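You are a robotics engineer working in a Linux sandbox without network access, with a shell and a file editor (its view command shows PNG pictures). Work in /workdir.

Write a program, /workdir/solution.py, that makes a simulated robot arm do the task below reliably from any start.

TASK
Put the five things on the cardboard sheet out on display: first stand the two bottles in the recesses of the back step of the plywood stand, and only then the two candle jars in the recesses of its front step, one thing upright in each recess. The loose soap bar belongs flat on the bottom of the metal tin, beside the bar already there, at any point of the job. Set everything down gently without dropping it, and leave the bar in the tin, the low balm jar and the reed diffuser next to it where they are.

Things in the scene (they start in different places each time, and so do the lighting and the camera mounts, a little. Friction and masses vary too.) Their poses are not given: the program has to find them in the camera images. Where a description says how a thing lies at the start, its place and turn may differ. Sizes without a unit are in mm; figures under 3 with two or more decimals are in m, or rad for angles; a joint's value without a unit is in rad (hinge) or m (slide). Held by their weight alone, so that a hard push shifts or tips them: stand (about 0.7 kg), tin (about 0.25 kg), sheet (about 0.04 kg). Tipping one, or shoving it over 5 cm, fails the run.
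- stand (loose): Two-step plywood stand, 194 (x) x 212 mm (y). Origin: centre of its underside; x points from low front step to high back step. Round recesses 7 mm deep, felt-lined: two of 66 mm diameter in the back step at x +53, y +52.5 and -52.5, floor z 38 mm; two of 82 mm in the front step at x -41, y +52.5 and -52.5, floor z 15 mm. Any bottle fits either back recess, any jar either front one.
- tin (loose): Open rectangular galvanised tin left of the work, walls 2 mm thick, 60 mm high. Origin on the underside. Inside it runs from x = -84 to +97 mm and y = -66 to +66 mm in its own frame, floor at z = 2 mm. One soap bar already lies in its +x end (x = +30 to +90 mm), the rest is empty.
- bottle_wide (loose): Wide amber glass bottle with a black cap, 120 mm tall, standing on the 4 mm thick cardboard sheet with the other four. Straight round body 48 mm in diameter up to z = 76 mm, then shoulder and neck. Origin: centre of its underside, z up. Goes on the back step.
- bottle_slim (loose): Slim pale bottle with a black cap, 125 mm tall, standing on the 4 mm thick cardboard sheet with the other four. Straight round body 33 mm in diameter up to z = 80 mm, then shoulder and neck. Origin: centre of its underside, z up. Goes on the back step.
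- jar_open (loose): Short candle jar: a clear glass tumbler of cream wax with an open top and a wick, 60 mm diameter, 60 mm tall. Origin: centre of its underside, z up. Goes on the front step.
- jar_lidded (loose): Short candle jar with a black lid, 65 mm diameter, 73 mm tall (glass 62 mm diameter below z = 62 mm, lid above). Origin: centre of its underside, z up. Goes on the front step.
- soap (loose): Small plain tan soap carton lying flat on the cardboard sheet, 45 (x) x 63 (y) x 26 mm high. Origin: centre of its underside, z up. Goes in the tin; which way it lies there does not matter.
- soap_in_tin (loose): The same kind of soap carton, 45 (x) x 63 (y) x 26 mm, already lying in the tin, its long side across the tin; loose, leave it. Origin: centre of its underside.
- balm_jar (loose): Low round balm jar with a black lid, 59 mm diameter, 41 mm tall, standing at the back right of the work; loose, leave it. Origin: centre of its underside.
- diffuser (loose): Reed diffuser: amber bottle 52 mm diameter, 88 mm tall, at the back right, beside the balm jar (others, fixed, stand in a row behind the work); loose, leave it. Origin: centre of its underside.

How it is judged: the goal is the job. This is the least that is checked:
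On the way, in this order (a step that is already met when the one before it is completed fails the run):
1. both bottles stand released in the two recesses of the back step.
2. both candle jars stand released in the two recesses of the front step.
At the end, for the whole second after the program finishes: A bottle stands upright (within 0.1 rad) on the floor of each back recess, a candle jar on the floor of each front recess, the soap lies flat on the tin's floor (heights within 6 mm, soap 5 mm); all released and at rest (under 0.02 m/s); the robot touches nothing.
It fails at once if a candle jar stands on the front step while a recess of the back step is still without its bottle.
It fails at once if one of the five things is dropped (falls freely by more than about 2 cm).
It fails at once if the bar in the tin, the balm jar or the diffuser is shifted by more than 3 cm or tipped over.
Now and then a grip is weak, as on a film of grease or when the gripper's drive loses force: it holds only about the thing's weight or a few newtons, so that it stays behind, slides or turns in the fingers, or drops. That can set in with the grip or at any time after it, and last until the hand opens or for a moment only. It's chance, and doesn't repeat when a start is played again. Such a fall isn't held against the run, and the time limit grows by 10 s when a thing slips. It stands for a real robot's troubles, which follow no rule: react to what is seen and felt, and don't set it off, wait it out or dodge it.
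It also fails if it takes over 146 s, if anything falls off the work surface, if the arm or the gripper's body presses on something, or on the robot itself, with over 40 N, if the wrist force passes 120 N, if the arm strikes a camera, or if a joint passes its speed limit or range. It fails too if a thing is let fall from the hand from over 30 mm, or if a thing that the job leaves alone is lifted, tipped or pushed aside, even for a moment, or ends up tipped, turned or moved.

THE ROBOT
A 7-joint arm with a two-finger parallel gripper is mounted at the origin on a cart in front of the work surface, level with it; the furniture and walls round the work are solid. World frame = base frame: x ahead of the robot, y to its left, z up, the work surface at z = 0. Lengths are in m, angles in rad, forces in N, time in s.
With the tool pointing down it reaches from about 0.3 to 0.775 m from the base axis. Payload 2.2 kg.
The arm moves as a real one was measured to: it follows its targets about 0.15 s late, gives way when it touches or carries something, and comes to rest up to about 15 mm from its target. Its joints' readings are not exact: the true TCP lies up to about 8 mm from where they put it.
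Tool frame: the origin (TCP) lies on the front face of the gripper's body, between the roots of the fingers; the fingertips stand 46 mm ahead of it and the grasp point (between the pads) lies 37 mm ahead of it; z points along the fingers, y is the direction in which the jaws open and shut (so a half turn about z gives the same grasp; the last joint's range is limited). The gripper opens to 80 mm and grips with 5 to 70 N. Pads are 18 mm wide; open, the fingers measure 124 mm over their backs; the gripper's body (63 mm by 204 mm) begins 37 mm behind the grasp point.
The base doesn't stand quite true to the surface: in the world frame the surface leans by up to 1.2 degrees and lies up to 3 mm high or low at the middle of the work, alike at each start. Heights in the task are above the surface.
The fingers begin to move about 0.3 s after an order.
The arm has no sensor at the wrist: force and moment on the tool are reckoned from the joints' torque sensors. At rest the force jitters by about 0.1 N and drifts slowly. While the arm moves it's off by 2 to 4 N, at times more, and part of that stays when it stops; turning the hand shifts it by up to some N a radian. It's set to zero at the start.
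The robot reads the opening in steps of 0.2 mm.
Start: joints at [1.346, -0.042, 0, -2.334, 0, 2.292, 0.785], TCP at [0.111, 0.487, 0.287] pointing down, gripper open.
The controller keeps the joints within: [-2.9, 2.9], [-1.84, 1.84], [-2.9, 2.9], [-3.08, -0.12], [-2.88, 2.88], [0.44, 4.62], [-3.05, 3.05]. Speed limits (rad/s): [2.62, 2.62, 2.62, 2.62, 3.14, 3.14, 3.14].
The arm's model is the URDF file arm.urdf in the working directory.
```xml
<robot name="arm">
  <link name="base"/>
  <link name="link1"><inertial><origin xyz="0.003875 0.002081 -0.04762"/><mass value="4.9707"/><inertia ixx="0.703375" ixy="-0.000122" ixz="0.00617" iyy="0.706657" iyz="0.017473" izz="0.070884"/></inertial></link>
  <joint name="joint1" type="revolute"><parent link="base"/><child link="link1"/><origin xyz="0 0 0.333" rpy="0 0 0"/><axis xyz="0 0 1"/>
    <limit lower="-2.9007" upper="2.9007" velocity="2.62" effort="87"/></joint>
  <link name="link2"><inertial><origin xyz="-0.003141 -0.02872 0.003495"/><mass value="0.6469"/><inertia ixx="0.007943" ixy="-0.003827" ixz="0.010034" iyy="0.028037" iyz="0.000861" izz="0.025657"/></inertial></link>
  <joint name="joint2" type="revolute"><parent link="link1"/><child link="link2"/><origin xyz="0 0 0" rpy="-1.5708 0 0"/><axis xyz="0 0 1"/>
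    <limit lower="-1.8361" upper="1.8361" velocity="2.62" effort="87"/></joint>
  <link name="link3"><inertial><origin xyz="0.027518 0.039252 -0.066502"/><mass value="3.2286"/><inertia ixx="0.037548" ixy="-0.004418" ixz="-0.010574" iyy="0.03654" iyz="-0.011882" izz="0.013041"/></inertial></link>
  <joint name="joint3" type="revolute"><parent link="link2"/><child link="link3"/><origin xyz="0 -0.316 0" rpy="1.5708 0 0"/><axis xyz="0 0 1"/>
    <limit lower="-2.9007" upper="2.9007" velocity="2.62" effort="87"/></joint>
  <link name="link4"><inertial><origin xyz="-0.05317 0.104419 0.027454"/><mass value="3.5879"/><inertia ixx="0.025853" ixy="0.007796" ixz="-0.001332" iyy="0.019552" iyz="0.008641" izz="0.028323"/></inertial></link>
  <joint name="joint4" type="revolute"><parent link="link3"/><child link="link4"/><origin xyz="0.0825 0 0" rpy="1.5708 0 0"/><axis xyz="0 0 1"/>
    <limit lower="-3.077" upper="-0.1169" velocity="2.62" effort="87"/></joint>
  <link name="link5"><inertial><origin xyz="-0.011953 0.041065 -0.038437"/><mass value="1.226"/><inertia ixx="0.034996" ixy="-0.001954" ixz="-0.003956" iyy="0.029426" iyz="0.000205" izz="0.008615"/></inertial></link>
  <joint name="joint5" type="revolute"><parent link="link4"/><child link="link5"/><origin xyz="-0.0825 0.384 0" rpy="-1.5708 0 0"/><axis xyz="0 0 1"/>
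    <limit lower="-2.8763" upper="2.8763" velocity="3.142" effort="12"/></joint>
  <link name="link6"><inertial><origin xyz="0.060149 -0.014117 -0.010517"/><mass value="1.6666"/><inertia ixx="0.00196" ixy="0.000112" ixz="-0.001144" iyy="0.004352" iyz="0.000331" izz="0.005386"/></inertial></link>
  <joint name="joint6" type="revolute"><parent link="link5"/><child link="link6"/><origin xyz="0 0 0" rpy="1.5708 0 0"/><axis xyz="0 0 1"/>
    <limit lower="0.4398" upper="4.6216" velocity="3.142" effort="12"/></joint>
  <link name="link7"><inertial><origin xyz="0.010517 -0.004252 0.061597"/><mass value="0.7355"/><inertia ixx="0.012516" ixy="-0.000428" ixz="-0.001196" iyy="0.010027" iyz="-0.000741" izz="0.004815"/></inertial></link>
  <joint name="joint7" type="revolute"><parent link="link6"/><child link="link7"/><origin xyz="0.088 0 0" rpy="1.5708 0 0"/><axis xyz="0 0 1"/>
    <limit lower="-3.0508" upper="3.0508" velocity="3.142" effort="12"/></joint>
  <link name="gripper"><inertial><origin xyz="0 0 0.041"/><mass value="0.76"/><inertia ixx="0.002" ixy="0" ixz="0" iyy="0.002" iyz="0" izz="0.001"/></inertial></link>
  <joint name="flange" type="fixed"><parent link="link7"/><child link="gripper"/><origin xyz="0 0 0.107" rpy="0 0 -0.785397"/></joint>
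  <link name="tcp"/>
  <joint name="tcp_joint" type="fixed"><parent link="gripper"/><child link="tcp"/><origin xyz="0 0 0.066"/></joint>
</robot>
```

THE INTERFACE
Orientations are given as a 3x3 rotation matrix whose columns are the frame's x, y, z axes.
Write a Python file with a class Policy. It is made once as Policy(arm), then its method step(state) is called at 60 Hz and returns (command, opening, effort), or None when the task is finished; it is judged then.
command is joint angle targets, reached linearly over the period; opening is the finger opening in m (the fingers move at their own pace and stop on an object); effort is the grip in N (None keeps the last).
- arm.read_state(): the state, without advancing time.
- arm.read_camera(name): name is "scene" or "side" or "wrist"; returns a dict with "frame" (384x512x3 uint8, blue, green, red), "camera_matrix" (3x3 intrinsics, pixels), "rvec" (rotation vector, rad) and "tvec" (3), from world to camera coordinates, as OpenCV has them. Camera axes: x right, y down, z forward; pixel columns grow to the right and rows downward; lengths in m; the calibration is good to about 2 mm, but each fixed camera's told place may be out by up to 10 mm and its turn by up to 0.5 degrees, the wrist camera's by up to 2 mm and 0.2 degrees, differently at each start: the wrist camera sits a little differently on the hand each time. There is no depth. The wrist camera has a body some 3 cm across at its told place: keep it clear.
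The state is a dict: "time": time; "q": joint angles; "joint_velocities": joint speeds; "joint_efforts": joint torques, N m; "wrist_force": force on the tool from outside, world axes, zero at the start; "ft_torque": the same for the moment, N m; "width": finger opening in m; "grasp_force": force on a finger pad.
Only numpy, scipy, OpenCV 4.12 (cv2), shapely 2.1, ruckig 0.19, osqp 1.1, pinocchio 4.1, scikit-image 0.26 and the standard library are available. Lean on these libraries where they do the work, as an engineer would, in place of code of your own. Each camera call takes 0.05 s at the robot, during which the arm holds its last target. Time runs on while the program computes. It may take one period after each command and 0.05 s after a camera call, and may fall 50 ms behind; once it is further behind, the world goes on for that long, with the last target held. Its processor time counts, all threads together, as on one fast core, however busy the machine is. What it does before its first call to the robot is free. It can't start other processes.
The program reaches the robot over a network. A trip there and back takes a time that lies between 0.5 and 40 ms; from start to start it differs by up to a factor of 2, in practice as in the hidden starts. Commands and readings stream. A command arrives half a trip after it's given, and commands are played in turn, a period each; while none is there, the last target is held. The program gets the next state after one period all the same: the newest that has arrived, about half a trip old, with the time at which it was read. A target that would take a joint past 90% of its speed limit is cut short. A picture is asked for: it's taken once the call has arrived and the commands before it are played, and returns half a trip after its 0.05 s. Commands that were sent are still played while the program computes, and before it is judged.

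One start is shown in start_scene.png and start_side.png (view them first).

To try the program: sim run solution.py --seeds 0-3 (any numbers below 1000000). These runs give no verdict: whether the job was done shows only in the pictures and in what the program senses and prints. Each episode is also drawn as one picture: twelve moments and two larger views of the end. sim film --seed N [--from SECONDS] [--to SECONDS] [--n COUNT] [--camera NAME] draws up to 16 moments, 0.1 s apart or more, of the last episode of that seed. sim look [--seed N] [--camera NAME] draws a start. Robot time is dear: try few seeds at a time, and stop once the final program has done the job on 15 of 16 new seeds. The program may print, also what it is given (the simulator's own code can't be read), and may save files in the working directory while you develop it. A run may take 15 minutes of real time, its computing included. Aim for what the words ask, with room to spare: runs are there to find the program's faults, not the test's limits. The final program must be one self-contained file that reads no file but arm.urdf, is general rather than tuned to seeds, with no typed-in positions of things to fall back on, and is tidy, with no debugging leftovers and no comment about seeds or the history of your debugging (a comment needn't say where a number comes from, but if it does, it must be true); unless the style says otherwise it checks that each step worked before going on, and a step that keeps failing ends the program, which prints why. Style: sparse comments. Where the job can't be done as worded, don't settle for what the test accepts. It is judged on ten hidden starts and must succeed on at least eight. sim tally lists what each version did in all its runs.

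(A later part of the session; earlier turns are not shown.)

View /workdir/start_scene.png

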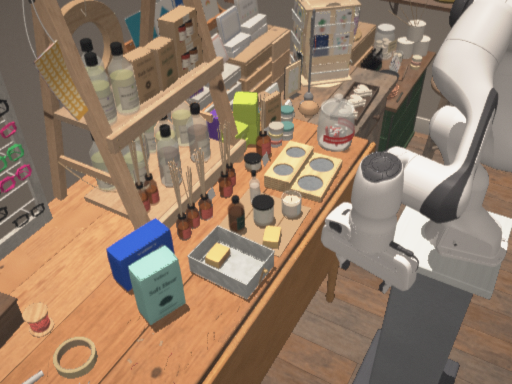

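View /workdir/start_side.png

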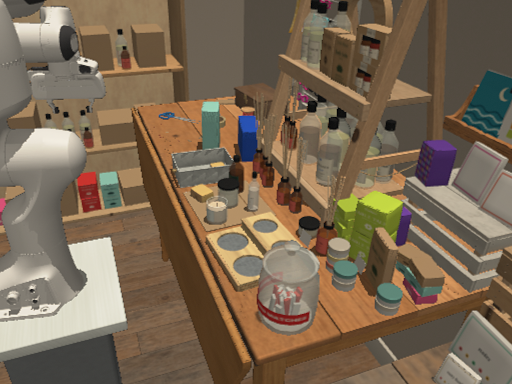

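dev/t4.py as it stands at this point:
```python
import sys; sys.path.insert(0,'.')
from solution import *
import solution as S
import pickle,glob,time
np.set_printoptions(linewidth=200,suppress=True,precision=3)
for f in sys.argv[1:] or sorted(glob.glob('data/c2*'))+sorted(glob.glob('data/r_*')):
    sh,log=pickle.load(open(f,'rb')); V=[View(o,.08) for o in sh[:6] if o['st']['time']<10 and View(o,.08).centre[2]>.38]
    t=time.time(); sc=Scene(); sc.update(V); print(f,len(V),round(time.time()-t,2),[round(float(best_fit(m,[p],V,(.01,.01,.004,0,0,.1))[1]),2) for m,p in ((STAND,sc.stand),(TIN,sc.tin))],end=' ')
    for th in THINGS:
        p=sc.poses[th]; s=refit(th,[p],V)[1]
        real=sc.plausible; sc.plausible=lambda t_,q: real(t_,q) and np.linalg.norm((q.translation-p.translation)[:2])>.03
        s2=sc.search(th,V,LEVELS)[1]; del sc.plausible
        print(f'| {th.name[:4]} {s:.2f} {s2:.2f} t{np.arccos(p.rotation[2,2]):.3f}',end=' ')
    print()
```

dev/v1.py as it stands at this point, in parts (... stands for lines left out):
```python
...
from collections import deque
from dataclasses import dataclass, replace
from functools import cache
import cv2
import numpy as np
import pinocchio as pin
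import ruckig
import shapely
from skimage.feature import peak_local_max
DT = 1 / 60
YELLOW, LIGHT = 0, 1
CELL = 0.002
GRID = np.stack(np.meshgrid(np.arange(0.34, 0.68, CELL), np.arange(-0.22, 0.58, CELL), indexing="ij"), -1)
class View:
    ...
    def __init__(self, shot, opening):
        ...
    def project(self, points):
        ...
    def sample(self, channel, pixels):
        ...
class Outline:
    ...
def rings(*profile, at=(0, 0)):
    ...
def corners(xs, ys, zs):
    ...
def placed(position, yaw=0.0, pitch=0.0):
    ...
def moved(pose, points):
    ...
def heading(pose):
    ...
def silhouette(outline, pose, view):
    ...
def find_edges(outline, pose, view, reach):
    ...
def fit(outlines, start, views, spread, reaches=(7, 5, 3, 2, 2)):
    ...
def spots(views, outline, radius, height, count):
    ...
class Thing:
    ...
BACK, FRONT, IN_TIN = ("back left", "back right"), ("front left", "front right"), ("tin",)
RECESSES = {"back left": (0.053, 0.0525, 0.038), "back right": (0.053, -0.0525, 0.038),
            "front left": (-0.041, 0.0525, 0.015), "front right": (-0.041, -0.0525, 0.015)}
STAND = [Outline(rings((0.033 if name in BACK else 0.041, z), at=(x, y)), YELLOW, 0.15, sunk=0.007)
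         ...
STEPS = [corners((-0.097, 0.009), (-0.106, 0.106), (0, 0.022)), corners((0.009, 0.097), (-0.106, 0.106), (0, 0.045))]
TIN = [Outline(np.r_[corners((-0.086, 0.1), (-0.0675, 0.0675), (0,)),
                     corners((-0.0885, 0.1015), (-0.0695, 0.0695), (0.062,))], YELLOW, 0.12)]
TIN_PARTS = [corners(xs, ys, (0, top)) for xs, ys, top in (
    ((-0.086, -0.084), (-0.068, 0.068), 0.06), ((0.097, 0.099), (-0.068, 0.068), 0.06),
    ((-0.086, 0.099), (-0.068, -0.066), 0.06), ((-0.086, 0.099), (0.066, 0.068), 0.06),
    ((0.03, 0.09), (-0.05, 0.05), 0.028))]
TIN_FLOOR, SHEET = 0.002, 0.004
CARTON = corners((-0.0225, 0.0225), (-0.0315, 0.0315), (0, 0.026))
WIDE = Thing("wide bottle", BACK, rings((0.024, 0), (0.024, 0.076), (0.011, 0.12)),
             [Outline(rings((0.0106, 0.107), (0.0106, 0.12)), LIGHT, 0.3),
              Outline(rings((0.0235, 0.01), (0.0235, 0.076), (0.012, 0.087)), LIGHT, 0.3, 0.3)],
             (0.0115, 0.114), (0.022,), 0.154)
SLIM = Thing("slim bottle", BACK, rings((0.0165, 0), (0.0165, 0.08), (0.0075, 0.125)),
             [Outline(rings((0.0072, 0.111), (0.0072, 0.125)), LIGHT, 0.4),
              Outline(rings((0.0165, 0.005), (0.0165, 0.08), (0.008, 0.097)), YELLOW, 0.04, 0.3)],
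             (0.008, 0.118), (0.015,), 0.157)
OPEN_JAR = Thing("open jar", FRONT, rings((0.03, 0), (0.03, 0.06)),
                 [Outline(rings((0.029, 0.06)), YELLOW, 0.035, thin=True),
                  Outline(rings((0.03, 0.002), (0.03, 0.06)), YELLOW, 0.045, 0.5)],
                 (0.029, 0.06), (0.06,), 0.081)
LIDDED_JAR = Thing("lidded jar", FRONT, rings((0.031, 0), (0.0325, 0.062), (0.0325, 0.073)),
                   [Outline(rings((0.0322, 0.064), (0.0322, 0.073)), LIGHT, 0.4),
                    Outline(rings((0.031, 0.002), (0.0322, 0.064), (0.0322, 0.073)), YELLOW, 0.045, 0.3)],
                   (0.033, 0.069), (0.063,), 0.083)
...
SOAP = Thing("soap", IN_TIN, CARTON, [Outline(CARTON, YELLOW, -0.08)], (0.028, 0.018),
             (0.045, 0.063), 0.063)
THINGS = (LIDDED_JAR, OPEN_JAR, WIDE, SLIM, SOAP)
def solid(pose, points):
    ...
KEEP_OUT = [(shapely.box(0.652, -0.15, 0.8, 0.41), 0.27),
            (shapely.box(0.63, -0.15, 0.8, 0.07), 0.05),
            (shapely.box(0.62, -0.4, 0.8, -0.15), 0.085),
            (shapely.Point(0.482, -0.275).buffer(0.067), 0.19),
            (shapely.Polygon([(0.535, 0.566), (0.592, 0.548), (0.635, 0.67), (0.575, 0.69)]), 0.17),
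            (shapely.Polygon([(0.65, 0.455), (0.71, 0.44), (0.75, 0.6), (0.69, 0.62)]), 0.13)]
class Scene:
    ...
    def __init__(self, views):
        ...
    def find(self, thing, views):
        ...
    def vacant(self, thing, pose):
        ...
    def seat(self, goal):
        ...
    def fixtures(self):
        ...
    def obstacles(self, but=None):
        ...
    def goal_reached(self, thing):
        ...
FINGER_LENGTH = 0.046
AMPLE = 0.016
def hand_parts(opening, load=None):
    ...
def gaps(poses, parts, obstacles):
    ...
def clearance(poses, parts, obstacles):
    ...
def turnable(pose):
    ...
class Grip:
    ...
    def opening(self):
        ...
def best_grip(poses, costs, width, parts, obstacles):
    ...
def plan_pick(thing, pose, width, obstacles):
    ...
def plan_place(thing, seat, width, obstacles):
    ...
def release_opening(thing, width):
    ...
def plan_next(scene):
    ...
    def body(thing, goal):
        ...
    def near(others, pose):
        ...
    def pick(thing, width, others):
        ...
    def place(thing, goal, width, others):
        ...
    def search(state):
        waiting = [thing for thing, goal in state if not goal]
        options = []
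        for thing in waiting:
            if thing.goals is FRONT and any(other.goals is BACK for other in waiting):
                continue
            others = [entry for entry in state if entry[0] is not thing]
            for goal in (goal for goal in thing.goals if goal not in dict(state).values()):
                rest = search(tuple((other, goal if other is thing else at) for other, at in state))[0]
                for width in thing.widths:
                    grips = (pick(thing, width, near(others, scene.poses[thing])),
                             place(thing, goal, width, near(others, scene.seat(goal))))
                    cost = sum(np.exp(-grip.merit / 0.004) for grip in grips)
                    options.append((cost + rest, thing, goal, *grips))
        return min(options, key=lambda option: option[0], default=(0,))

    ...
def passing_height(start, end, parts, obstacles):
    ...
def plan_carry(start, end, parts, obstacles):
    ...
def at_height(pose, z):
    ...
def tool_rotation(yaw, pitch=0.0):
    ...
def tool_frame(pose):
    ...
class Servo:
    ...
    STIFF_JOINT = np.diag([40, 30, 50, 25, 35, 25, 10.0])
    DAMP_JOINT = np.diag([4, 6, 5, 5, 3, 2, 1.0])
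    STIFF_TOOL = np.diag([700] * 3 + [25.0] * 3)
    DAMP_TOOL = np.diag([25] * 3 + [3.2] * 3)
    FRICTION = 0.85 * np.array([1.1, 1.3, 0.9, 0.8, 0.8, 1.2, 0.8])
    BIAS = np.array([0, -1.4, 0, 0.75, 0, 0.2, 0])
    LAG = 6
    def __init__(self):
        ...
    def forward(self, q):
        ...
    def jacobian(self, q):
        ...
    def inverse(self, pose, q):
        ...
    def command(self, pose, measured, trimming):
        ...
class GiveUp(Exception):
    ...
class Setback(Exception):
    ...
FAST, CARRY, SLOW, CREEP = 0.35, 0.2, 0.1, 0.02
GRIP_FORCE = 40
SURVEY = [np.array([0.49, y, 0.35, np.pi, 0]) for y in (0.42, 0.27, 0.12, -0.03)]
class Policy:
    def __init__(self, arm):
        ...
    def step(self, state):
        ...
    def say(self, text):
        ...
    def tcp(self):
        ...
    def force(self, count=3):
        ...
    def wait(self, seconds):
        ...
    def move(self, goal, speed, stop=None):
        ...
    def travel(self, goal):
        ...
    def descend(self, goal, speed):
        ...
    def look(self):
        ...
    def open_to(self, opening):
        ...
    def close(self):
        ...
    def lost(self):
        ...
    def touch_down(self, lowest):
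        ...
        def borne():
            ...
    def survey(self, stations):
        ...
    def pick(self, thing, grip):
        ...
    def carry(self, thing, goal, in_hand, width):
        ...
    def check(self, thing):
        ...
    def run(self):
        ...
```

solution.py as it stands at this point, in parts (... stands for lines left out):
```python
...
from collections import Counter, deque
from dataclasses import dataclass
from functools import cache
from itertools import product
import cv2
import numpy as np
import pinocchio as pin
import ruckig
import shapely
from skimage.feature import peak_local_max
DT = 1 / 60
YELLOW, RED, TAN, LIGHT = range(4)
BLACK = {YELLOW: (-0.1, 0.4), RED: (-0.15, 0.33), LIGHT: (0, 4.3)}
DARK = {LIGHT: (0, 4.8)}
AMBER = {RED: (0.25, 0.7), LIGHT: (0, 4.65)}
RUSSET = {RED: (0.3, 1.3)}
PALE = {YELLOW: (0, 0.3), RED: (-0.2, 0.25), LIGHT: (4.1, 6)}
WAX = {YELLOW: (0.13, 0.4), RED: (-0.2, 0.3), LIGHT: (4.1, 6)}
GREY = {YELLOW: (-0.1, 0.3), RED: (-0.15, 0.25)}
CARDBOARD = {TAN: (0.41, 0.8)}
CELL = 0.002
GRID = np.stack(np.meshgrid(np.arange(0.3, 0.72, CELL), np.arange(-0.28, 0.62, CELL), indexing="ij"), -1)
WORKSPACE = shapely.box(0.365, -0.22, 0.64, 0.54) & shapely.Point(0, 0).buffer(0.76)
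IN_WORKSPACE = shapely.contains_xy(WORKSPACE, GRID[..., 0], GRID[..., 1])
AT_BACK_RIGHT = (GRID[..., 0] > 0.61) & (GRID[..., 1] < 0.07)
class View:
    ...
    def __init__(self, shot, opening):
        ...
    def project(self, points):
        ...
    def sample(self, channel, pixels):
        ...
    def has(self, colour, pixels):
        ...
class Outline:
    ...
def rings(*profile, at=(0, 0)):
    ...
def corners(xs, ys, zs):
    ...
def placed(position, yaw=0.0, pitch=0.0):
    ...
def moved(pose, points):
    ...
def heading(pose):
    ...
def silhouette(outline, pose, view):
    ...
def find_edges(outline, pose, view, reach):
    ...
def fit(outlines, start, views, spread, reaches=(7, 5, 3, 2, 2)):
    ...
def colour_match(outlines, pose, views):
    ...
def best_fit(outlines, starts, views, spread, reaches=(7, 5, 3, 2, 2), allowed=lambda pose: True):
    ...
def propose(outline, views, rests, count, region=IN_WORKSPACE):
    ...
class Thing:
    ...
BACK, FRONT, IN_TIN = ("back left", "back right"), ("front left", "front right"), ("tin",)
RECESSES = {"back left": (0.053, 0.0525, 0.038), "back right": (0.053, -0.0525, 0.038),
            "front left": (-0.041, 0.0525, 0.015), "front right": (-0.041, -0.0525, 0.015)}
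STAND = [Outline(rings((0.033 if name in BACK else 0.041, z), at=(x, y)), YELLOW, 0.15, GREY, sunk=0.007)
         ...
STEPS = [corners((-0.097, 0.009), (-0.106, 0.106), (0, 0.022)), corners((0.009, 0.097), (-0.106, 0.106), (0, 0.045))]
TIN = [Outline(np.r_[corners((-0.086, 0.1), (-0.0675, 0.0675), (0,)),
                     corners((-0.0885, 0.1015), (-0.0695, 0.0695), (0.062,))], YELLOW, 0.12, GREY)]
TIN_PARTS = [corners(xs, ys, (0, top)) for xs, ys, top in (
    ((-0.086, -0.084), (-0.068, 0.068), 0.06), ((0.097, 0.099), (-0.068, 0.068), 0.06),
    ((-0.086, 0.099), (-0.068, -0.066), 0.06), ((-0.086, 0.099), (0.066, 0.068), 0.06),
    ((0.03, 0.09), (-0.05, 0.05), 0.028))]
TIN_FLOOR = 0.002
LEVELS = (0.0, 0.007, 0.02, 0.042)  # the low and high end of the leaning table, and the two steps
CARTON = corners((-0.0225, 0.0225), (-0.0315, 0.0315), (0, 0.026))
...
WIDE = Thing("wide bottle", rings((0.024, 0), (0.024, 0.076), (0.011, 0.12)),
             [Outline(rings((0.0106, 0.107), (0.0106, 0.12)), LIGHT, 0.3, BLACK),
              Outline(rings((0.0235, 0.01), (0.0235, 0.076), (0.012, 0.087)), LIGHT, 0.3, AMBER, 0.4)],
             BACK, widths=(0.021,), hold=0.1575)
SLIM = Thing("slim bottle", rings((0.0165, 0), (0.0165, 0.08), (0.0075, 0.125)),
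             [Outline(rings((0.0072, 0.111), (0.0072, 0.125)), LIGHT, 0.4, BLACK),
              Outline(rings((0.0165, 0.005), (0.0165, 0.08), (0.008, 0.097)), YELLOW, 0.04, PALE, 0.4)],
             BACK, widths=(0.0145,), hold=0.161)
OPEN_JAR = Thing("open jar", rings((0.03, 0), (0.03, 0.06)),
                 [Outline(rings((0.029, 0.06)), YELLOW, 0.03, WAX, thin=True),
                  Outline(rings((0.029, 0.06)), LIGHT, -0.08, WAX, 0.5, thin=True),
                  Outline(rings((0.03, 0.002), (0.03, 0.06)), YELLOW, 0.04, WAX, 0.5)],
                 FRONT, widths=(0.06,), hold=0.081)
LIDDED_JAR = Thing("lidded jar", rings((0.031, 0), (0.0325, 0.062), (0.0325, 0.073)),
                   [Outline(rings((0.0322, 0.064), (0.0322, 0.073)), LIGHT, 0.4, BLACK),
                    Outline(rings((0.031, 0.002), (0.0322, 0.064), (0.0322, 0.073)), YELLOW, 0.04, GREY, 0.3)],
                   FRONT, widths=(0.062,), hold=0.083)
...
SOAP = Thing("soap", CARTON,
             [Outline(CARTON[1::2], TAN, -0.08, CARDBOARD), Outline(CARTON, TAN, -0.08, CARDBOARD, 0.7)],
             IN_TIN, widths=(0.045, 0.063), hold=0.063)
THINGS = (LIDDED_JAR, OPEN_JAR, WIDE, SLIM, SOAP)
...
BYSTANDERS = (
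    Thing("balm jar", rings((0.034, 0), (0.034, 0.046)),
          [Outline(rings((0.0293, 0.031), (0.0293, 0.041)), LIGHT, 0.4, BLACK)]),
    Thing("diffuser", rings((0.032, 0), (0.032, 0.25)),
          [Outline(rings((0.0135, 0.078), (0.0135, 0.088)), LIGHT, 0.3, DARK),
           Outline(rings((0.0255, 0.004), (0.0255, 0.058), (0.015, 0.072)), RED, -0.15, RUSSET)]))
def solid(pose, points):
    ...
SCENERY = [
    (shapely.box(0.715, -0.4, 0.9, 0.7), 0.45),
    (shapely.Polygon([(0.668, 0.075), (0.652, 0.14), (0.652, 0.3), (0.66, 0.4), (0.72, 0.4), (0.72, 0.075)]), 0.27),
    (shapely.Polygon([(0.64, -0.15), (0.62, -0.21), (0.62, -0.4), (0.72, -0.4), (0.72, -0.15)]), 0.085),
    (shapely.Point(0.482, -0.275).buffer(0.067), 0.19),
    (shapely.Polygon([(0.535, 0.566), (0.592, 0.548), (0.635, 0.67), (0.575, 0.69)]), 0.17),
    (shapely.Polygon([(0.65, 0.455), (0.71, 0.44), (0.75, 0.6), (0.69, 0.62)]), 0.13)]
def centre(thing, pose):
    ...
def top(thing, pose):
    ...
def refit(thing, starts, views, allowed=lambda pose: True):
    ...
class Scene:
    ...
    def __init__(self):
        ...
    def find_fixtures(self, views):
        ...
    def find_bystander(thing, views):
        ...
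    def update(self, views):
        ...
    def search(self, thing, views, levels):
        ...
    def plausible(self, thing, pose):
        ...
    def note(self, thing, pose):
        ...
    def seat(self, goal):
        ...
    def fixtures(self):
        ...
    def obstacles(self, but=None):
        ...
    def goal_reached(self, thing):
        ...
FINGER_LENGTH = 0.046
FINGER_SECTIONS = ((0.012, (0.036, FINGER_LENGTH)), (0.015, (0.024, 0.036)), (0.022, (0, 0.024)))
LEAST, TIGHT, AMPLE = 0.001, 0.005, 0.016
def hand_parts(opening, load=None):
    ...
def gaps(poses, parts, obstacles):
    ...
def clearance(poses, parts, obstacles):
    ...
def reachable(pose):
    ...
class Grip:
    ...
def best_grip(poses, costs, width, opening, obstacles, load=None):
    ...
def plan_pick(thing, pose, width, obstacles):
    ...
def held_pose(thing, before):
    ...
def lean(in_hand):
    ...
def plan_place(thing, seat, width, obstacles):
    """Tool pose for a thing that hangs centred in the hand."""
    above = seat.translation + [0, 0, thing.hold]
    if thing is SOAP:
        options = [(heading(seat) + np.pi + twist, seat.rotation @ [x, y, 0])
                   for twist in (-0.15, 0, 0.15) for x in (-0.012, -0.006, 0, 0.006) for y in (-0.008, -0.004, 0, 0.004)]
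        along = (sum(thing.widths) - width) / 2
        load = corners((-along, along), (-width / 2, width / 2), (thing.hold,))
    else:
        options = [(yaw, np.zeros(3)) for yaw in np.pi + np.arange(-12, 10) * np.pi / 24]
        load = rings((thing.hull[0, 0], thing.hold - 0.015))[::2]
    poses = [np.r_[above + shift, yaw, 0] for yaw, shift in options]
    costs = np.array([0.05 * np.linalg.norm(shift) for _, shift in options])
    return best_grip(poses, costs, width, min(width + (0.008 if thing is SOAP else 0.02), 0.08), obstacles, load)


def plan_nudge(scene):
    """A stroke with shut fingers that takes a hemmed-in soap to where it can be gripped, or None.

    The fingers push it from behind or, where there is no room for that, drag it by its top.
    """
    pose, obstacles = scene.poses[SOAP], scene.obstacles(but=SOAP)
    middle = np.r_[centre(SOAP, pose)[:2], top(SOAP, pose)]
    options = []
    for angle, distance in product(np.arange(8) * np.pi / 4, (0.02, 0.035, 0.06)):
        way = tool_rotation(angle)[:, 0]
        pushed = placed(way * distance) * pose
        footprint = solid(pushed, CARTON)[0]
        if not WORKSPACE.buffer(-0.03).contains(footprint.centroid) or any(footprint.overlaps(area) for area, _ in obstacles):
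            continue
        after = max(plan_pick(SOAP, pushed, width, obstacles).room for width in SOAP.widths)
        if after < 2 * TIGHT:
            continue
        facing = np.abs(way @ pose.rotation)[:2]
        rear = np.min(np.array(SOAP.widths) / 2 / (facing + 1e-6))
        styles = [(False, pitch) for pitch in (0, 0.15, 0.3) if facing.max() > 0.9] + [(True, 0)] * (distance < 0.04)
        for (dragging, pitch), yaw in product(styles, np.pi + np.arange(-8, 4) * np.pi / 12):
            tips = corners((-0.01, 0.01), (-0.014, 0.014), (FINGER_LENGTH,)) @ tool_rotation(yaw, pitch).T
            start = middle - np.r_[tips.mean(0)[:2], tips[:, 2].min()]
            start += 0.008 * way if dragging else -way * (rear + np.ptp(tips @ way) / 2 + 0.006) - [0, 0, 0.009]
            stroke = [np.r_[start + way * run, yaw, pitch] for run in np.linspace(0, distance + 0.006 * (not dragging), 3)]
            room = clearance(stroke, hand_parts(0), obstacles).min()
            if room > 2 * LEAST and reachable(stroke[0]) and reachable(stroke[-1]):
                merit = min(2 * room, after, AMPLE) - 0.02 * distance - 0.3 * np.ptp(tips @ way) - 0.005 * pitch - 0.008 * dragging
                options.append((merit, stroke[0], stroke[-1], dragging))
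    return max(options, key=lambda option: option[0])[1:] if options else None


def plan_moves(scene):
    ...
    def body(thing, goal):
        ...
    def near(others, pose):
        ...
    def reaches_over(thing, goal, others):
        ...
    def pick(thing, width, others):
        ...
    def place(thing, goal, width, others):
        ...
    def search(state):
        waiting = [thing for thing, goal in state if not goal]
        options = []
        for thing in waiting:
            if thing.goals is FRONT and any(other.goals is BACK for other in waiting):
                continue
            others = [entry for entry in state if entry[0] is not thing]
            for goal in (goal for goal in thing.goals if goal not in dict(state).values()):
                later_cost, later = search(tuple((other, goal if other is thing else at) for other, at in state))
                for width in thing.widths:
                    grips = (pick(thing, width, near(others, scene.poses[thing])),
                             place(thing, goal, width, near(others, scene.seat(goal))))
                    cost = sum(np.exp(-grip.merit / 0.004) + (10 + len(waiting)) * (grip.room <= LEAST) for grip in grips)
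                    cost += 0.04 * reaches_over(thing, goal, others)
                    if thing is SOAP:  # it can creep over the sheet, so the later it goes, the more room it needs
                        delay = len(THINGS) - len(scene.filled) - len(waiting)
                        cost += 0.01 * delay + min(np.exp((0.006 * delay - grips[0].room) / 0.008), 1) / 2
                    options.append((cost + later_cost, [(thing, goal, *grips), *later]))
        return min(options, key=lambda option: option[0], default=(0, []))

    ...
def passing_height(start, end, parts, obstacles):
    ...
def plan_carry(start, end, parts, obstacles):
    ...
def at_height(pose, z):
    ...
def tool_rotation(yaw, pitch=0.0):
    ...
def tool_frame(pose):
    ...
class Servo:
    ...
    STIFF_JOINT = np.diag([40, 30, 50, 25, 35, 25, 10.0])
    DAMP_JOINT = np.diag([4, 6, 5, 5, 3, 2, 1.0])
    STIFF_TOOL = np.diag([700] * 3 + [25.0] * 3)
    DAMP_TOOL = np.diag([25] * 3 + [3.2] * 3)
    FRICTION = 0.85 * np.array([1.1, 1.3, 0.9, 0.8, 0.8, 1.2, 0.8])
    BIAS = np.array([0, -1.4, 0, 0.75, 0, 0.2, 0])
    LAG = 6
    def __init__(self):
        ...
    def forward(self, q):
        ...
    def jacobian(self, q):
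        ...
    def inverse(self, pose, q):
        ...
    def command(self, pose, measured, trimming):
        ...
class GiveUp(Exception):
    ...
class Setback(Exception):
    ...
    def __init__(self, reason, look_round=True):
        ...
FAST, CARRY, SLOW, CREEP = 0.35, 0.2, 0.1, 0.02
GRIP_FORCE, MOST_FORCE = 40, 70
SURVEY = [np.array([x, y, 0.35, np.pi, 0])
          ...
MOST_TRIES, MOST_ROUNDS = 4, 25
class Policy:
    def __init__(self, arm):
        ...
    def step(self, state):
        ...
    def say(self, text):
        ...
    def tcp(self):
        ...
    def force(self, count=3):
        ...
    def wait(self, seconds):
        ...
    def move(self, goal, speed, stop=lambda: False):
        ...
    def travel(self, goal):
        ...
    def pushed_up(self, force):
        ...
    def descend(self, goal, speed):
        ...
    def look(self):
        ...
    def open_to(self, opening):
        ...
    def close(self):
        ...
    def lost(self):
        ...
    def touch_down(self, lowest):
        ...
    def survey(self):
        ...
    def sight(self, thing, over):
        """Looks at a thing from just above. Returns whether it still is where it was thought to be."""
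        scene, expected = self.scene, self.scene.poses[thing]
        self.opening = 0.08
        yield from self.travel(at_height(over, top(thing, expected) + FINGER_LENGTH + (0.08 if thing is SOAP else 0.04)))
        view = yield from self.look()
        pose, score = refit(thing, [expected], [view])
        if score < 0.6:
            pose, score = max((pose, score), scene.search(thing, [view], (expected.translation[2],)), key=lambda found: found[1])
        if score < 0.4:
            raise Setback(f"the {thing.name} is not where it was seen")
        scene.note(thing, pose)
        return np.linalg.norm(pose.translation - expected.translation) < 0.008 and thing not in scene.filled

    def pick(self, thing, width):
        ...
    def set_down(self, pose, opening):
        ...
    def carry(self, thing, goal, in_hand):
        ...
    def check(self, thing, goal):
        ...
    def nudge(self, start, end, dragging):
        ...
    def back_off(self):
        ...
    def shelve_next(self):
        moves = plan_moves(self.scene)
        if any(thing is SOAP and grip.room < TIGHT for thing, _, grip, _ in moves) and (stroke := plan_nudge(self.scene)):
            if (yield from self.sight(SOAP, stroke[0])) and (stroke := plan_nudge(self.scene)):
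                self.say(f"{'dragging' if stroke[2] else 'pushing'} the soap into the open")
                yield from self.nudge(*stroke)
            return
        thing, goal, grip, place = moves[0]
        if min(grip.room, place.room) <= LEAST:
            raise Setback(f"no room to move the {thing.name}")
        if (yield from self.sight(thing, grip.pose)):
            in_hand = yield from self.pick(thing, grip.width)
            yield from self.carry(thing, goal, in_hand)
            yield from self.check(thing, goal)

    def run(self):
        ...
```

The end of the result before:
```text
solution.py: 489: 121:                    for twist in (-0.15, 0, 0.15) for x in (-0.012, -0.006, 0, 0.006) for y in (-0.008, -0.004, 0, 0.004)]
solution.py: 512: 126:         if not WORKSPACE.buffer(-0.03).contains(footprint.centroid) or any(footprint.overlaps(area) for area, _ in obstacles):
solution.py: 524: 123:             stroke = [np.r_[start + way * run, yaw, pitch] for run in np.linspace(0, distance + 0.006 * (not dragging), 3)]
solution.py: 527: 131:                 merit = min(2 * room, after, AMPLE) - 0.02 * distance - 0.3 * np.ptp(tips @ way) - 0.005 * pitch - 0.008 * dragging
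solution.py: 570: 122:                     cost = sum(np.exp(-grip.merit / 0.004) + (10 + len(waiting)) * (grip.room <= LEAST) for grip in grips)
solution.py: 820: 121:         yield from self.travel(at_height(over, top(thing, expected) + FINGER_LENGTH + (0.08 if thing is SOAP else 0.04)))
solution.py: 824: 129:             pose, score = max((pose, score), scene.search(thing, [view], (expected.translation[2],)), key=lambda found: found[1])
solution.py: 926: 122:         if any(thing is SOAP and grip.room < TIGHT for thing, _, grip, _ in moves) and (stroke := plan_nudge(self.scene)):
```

```bash
cd /workdir && python3 - <<'E'
s=open('solution.py').read()
def rep(a,b):
    global s
    assert s.count(a)==1,(s.count(a),a)
    s=s.replace(a,b)
rep('''        options = [(heading(seat) + np.pi + twist, seat.rotation @ [x, y, 0])
                   for twist in (-0.15, 0, 0.15) for x in (-0.012, -0.006, 0, 0.006) for y in (-0.008, -0.004, 0, 0.004)]
''','''        options = [(heading(seat) + np.pi + twist, seat.rotation @ [x, y, 0]) for twist in (-0.15, 0, 0.15)
                   for x in (-0.012, -0.006, 0, 0.006) for y in (-0.008, -0.004, 0, 0.004)]
''')
rep('''        if not WORKSPACE.buffer(-0.03).contains(footprint.centroid) or any(footprint.overlaps(area) for area, _ in obstacles):
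''','''        blocked = any(footprint.overlaps(area) for area, _ in obstacles)
        if blocked or not WORKSPACE.buffer(-0.03).contains(footprint.centroid):
''')
rep('''            stroke = [np.r_[start + way * run, yaw, pitch] for run in np.linspace(0, distance + 0.006 * (not dragging), 3)]
''','''            length = distance if dragging else distance + 0.006
            stroke = [np.r_[start + way * run, yaw, pitch] for run in np.linspace(0, length, 3)]
''')
rep('''                merit = min(2 * room, after, AMPLE) - 0.02 * distance - 0.3 * np.ptp(tips @ way) - 0.005 * pitch - 0.008 * dragging
                options.append((merit, stroke[0], stroke[-1], dragging))
''','''                cost = 0.02 * distance + 0.3 * np.ptp(tips @ way) + 0.005 * pitch + 0.008 * dragging
                options.append((min(2 * room, after, AMPLE) - cost, stroke[0], stroke[-1], dragging))
''')
rep('''                    cost = sum(np.exp(-grip.merit / 0.004) + (10 + len(waiting)) * (grip.room <= LEAST) for grip in grips)
''','''                    cost = sum(np.exp(-grip.merit / 0.004) for grip in grips)
                    cost += (10 + len(waiting)) * sum(grip.room <= LEAST for grip in grips)
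''')
rep('''        yield from self.travel(at_height(over, top(thing, expected) + FINGER_LENGTH + (0.08 if thing is SOAP else 0.04)))
''','''        headroom = 0.08 if thing is SOAP else 0.04
        yield from self.travel(at_height(over, top(thing, expected) + FINGER_LENGTH + headroom))
''')
rep('''            pose, score = max((pose, score), scene.search(thing, [view], (expected.translation[2],)), key=lambda found: found[1])
''','''            elsewhere = scene.search(thing, [view], (expected.translation[2],))
            pose, score = max((pose, score), elsewhere, key=lambda found: found[1])
''')
rep('''        if any(thing is SOAP and grip.room < TIGHT for thing, _, grip, _ in moves) and (stroke := plan_nudge(self.scene)):
''','''        hemmed_in = any(thing is SOAP and grip.room < TIGHT for thing, _, grip, _ in moves)
        if hemmed_in and (stroke := plan_nudge(self.scene)):
''')
open('solution.py','w').write(s)
t=open('dev/t7.py').read()
t=t.replace("    sh=P(","    sc.bystanders=[solid(P(U(.647,.675),U(-.03,.02),0),BYSTANDERS[0].hull),solid(P(x:=U(.649,.686),-.075-(x-.649)*.9+U(-.006,.006),0),BYSTANDERS[1].hull)]\n    sh=P(")
open('dev/t7.py','w').write(t)
E
awk 'length>120{print FILENAME": "FNR": "length": "$0}' solution.py
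python3 - <<'E'
import ast,re,collections
src=open('/workdir/solution.py').read(); t=ast.parse(src)
names=collections.Counter(re.findall(r'[A-Za-z_]\w*',src))
print([n for n,c in names.items() if c==1 and any(isinstance(x,(ast.FunctionDef,ast.ClassDef)) and x.name==n or isinstance(x,ast.Name) and isinstance(x.ctx,ast.Store) and x.id==n for x in ast.walk(t))])
E
OMP_NUM_THREADS=1 python3 dev/t7.py 2>&1 | tail -40
```

```bash
cd /workdir && python3 dev/t4.py $(ls data/r_* | tail -20) 2>&1 | tail -22
```

```text
['Policy']
53 3 nudge (array([0.577, 0.31 , 0.075, 3.142, 0.   ]), array([0.577, 0.275, 0.075, 3.142, 0.   ]), True) 1.26
54 1 nudge (array([ 0.571, -0.122,  0.079,  2.618,  0.   ]), array([ 0.585, -0.108,  0.079,  2.618,  0.   ]), True) 1.82
197 2 nudge (array([0.559, 0.331, 0.075, 3.665, 0.   ]), array([0.535, 0.306, 0.075, 3.665, 0.   ]), True) 1.8
79 1 nudge (array([0.565, 0.307, 0.075, 3.403, 0.   ]), array([0.54 , 0.282, 0.075, 3.403, 0.   ]), True) 1.41
79 1 nudge (array([0.588, 0.29 , 0.066, 3.142, 0.   ]), array([0.562, 0.29 , 0.066, 3.142, 0.   ]), False) 3.52
87 1 nudge (array([0.564, 0.293, 0.075, 3.142, 0.   ]), array([0.564, 0.273, 0.075, 3.142, 0.   ]), True) 1.19
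109 4 nudge (array([0.581, 0.148, 0.075, 3.665, 0.   ]), array([0.556, 0.173, 0.075, 3.665, 0.   ]), True) 1.37
33 1 nudge (array([0.567, 0.293, 0.075, 3.403, 0.   ]), array([0.582, 0.279, 0.075, 3.403, 0.   ]), True) 1.61
77 2 nudge (array([0.582, 0.303, 0.075, 3.142, 0.   ]), array([0.582, 0.268, 0.075, 3.142, 0.   ]), True) 1.79
139 3 nudge (array([0.591, 0.284, 0.075, 3.142, 0.   ]), array([0.591, 0.264, 0.075, 3.142, 0.   ]), True) 1.66
189 3 nudge (array([0.55 , 0.305, 0.075, 2.618, 0.   ]), array([0.515, 0.305, 0.075, 2.618, 0.   ]), True) 1.35
lidded jar [ 0.  7. 16. 33. 60.] [12. 13. 16. 18. 19.] [31.  32.  32.  38.  85.4]
open jar [ 0.  5. 14. 27. 60.] [10. 13. 15. 16. 20.] [31. 32. 32. 38. 94.]
wide bottle [  0.    14.98  29.    42.   115.  ] [18. 22. 24. 24. 24.] [54. 55. 55. 61. 90.]
slim bottle [  0.    13.98  26.9   39.5  126.  ] [21. 22. 24. 24. 24.] [54. 55. 55. 61. 90.]
soap [ 0.    4.94  9.   26.   67.  ] [ 6.  8.  8. 15. 15.] [ 67.    67.98  70.    77.   110.  ]
[15 33 20 84 48] 3.0976350259780885
4 [(0, ('soap', 2, 8, 68, [0.56, 0.05, 0.07, 3.16, 0.0], 0.063))]
18 [(2, ('soap', 1, 8, 105, [0.57, -0.11, 0.07, 3.18, 0.0], 0.063))]
31 [(4, ('open jar', 0, 15, 39, [0.56, 0.31, 0.08, 3.14, 0.0], 0.06))]
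64 [(2, ('slim bottle', 0, 24, 90, [0.57, -0.08, 0.17, 3.14, 0.0], 0.0145))]
68 [(4, ('lidded jar', 5, 19, 32, [0.57, -0.1, 0.09, 3.01, 0.0], 0.062))]
71 [(1, ('soap', 5, 8, 79, [0.57, 0.28, 0.07, 3.1, 0.0], 0.063))]
77 [(4, ('soap', 5, 8, 71, [0.59, 0.28, 0.07, 2.85, 0.0], 0.063))]
82 [(2, ('open jar', 5, 20, 90, [0.57, -0.07, 0.09, 3.27, 0.0], 0.06))]
117 [(2, ('lidded jar', 5, 14, 92, [0.57, 0.31, 0.09, 2.62, 0.0], 0.062))]
130 [(2, ('wide bottle', 0, 24, 77, [0.57, -0.1, 0.16, 3.14, 0.0], 0.021))]
147 [(3, ('open jar', 3, 17, 38, [0.57, 0.31, 0.1, 3.67, 0.0], 0.06))]
154 [(4, ('lidded jar', 0, 18, 116, [0.58, -0.09, 0.09, 3.14, 0.0], 0.062))]
155 [(0, ('soap', 1, 8, 79, [0.55, 0.15, 0.07, 3.0, 0.0], 0.063))]
163 [(4, ('open jar', 5, 16, 39, [0.57, 0.32, 0.1, 3.67, 0.0], 0.06))]
184 [(4, ('soap', 0, 8, 137, [0.57, -0.16, 0.07, 2.85, 0.0], 0.063))]
191 [(2, ('open jar', 2, 20, 90, [0.56, 0.33, 0.08, 3.8, 0.0], 0.06))]
```

```text
data/r_15685_2097.pkl 6 4.53 [0.78, 0.85] | lidd 0.81 0.20 t0.017 | open 0.72 0.26 t0.010 | wide 0.69 0.29 t0.026 | slim 0.74 0.25 t0.045 | soap 0.66 0.14 t0.020 
data/r_16251_2289.pkl 6 4.49 [0.82, 0.86] | lidd 0.82 0.28 t0.011 | open 0.86 0.26 t0.023 | wide 0.83 0.17 t0.037 | slim 0.75 0.25 t0.031 | soap 0.73 0.11 t0.008 
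data/r_16251_2293.pkl 6 4.56 [0.79, 0.79] | lidd 0.71 0.17 t0.004 | open 0.74 0.28 t0.011 | wide 0.70 0.17 t0.040 | slim 0.76 0.25 t0.033 | soap 0.64 0.09 t0.020 
data/r_16252_2287.pkl 6 4.04 [0.79, 0.87] | lidd 0.85 0.24 t0.016 | open 0.89 0.43 t0.016 | wide 0.86 0.12 t0.014 | slim 0.80 0.16 t0.039 | soap 0.78 0.36 t0.018 
data/r_16252_2291.pkl 6 4.09 [0.75, 0.88] | lidd 0.94 0.35 t0.018 | open 0.88 0.25 t0.021 | wide 0.87 0.13 t0.018 | slim 0.87 0.19 t0.041 | soap 0.70 0.13 t0.009 
data/r_16372_2323.pkl 6 4.76 [0.78, 0.85] | lidd 0.81 0.20 t0.017 | open 0.72 0.26 t0.010 | wide 0.69 0.29 t0.026 | slim 0.74 0.25 t0.045 | soap 0.66 0.14 t0.020 
data/r_16924_2496.pkl 6 5.28 [0.8, 0.89] | lidd 0.88 0.21 t0.018 | open 0.94 0.30 t0.015 | wide 0.90 0.15 t0.037 | slim 0.81 0.32 t0.035 | soap 0.81 0.25 t0.020 
data/r_16924_2497.pkl 6 4.72 [0.82, 0.87] | lidd 0.79 0.17 t0.017 | open 0.72 0.48 t0.013 | wide 0.76 0.12 t0.035 | slim 0.70 0.16 t0.037 | soap 0.64 0.39 t0.006 
data/r_16925_2494.pkl 6 4.51 [0.79, 0.87] | lidd 0.93 0.21 t0.021 | open 0.88 0.26 t0.008 | wide 0.85 0.14 t0.035 | slim 0.89 0.18 t0.041 | soap 0.77 0.11 t0.011 
data/r_16925_2495.pkl 6 3.24 [0.81, 0.82] | lidd 0.82 0.25 t0.017 | open 0.78 0.26 t0.018 | wide 0.70 0.19 t0.022 | slim 0.81 0.30 t0.042 | soap 0.68 0.16 t0.023 
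data/r_17029_2541.pkl 6 3.19 [0.79, 0.77] | lidd 0.90 0.20 t0.006 | open 0.86 0.18 t0.025 | wide 0.91 0.26 t0.033 | slim 0.79 0.26 t0.032 | soap 0.79 0.26 t0.023 
data/r_17030_2544.pkl 6 4.2 [0.82, 0.85] | lidd 0.86 0.19 t0.022 | open 0.78 0.27 t0.011 | wide 0.68 0.15 t0.031 | slim 0.76 0.22 t0.041 | soap 0.70 0.14 t0.021 
data/r_17043_2558.pkl 6 3.22 [0.81, 0.79] | lidd 0.73 0.60 t0.017 | open 0.79 0.23 t0.022 | wide 0.63 0.17 t0.034 | slim 0.77 0.28 t0.036 | soap 0.62 0.12 t0.016 
data/r_17132_2568.pkl 6 3.26 [0.79, 0.88] | lidd 0.95 0.20 t0.022 | open 0.92 0.29 t0.014 | wide 0.88 0.17 t0.030 | slim 0.91 0.25 t0.050 | soap 0.78 0.10 t0.004 
data/r_17800_2758.pkl 6 3.09 [0.81, 0.82] | lidd 0.82 0.25 t0.017 | open 0.78 0.26 t0.018 | wide 0.70 0.19 t0.022 | slim 0.81 0.30 t0.042 | soap 0.68 0.16 t0.023 
data/r_17800_2761.pkl 6 4.15 [0.82, 0.85] | lidd 0.86 0.19 t0.022 | open 0.78 0.27 t0.011 | wide 0.68 0.15 t0.031 | slim 0.76 0.22 t0.041 | soap 0.70 0.14 t0.021 
data/r_18112_2876.pkl 6 3.62 [0.72, 0.83] | lidd 0.82 0.21 t0.020 | open 0.82 0.28 t0.009 | wide 0.87 0.27 t0.037 | slim 0.78 0.25 t0.036 | soap 0.78 0.19 t0.021 
data/r_18112_2877.pkl 6 3.65 [0.81, 0.86] | lidd 0.80 0.17 t0.017 | open 0.78 0.30 t0.011 | wide 0.80 0.17 t0.032 | slim 0.74 0.25 t0.041 | soap 0.72 0.31 t0.023 
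data/r_18112_2882.pkl 6 3.52 [0.7, 0.84] | lidd 0.92 0.17 t0.019 | open 0.83 0.34 t0.015 | wide 0.84 0.16 t0.034 | slim 0.84 0.27 t0.049 | soap 0.81 0.23 t0.015 
data/r_18113_2881.pkl 6 3.23 [0.74, 0.83] | lidd 0.91 0.16 t0.012 | open 0.87 0.28 t0.017 | wide 0.85 0.25 t0.033 | slim 0.87 0.25 t0.053 | soap 0.67 0.17 t0.015
```

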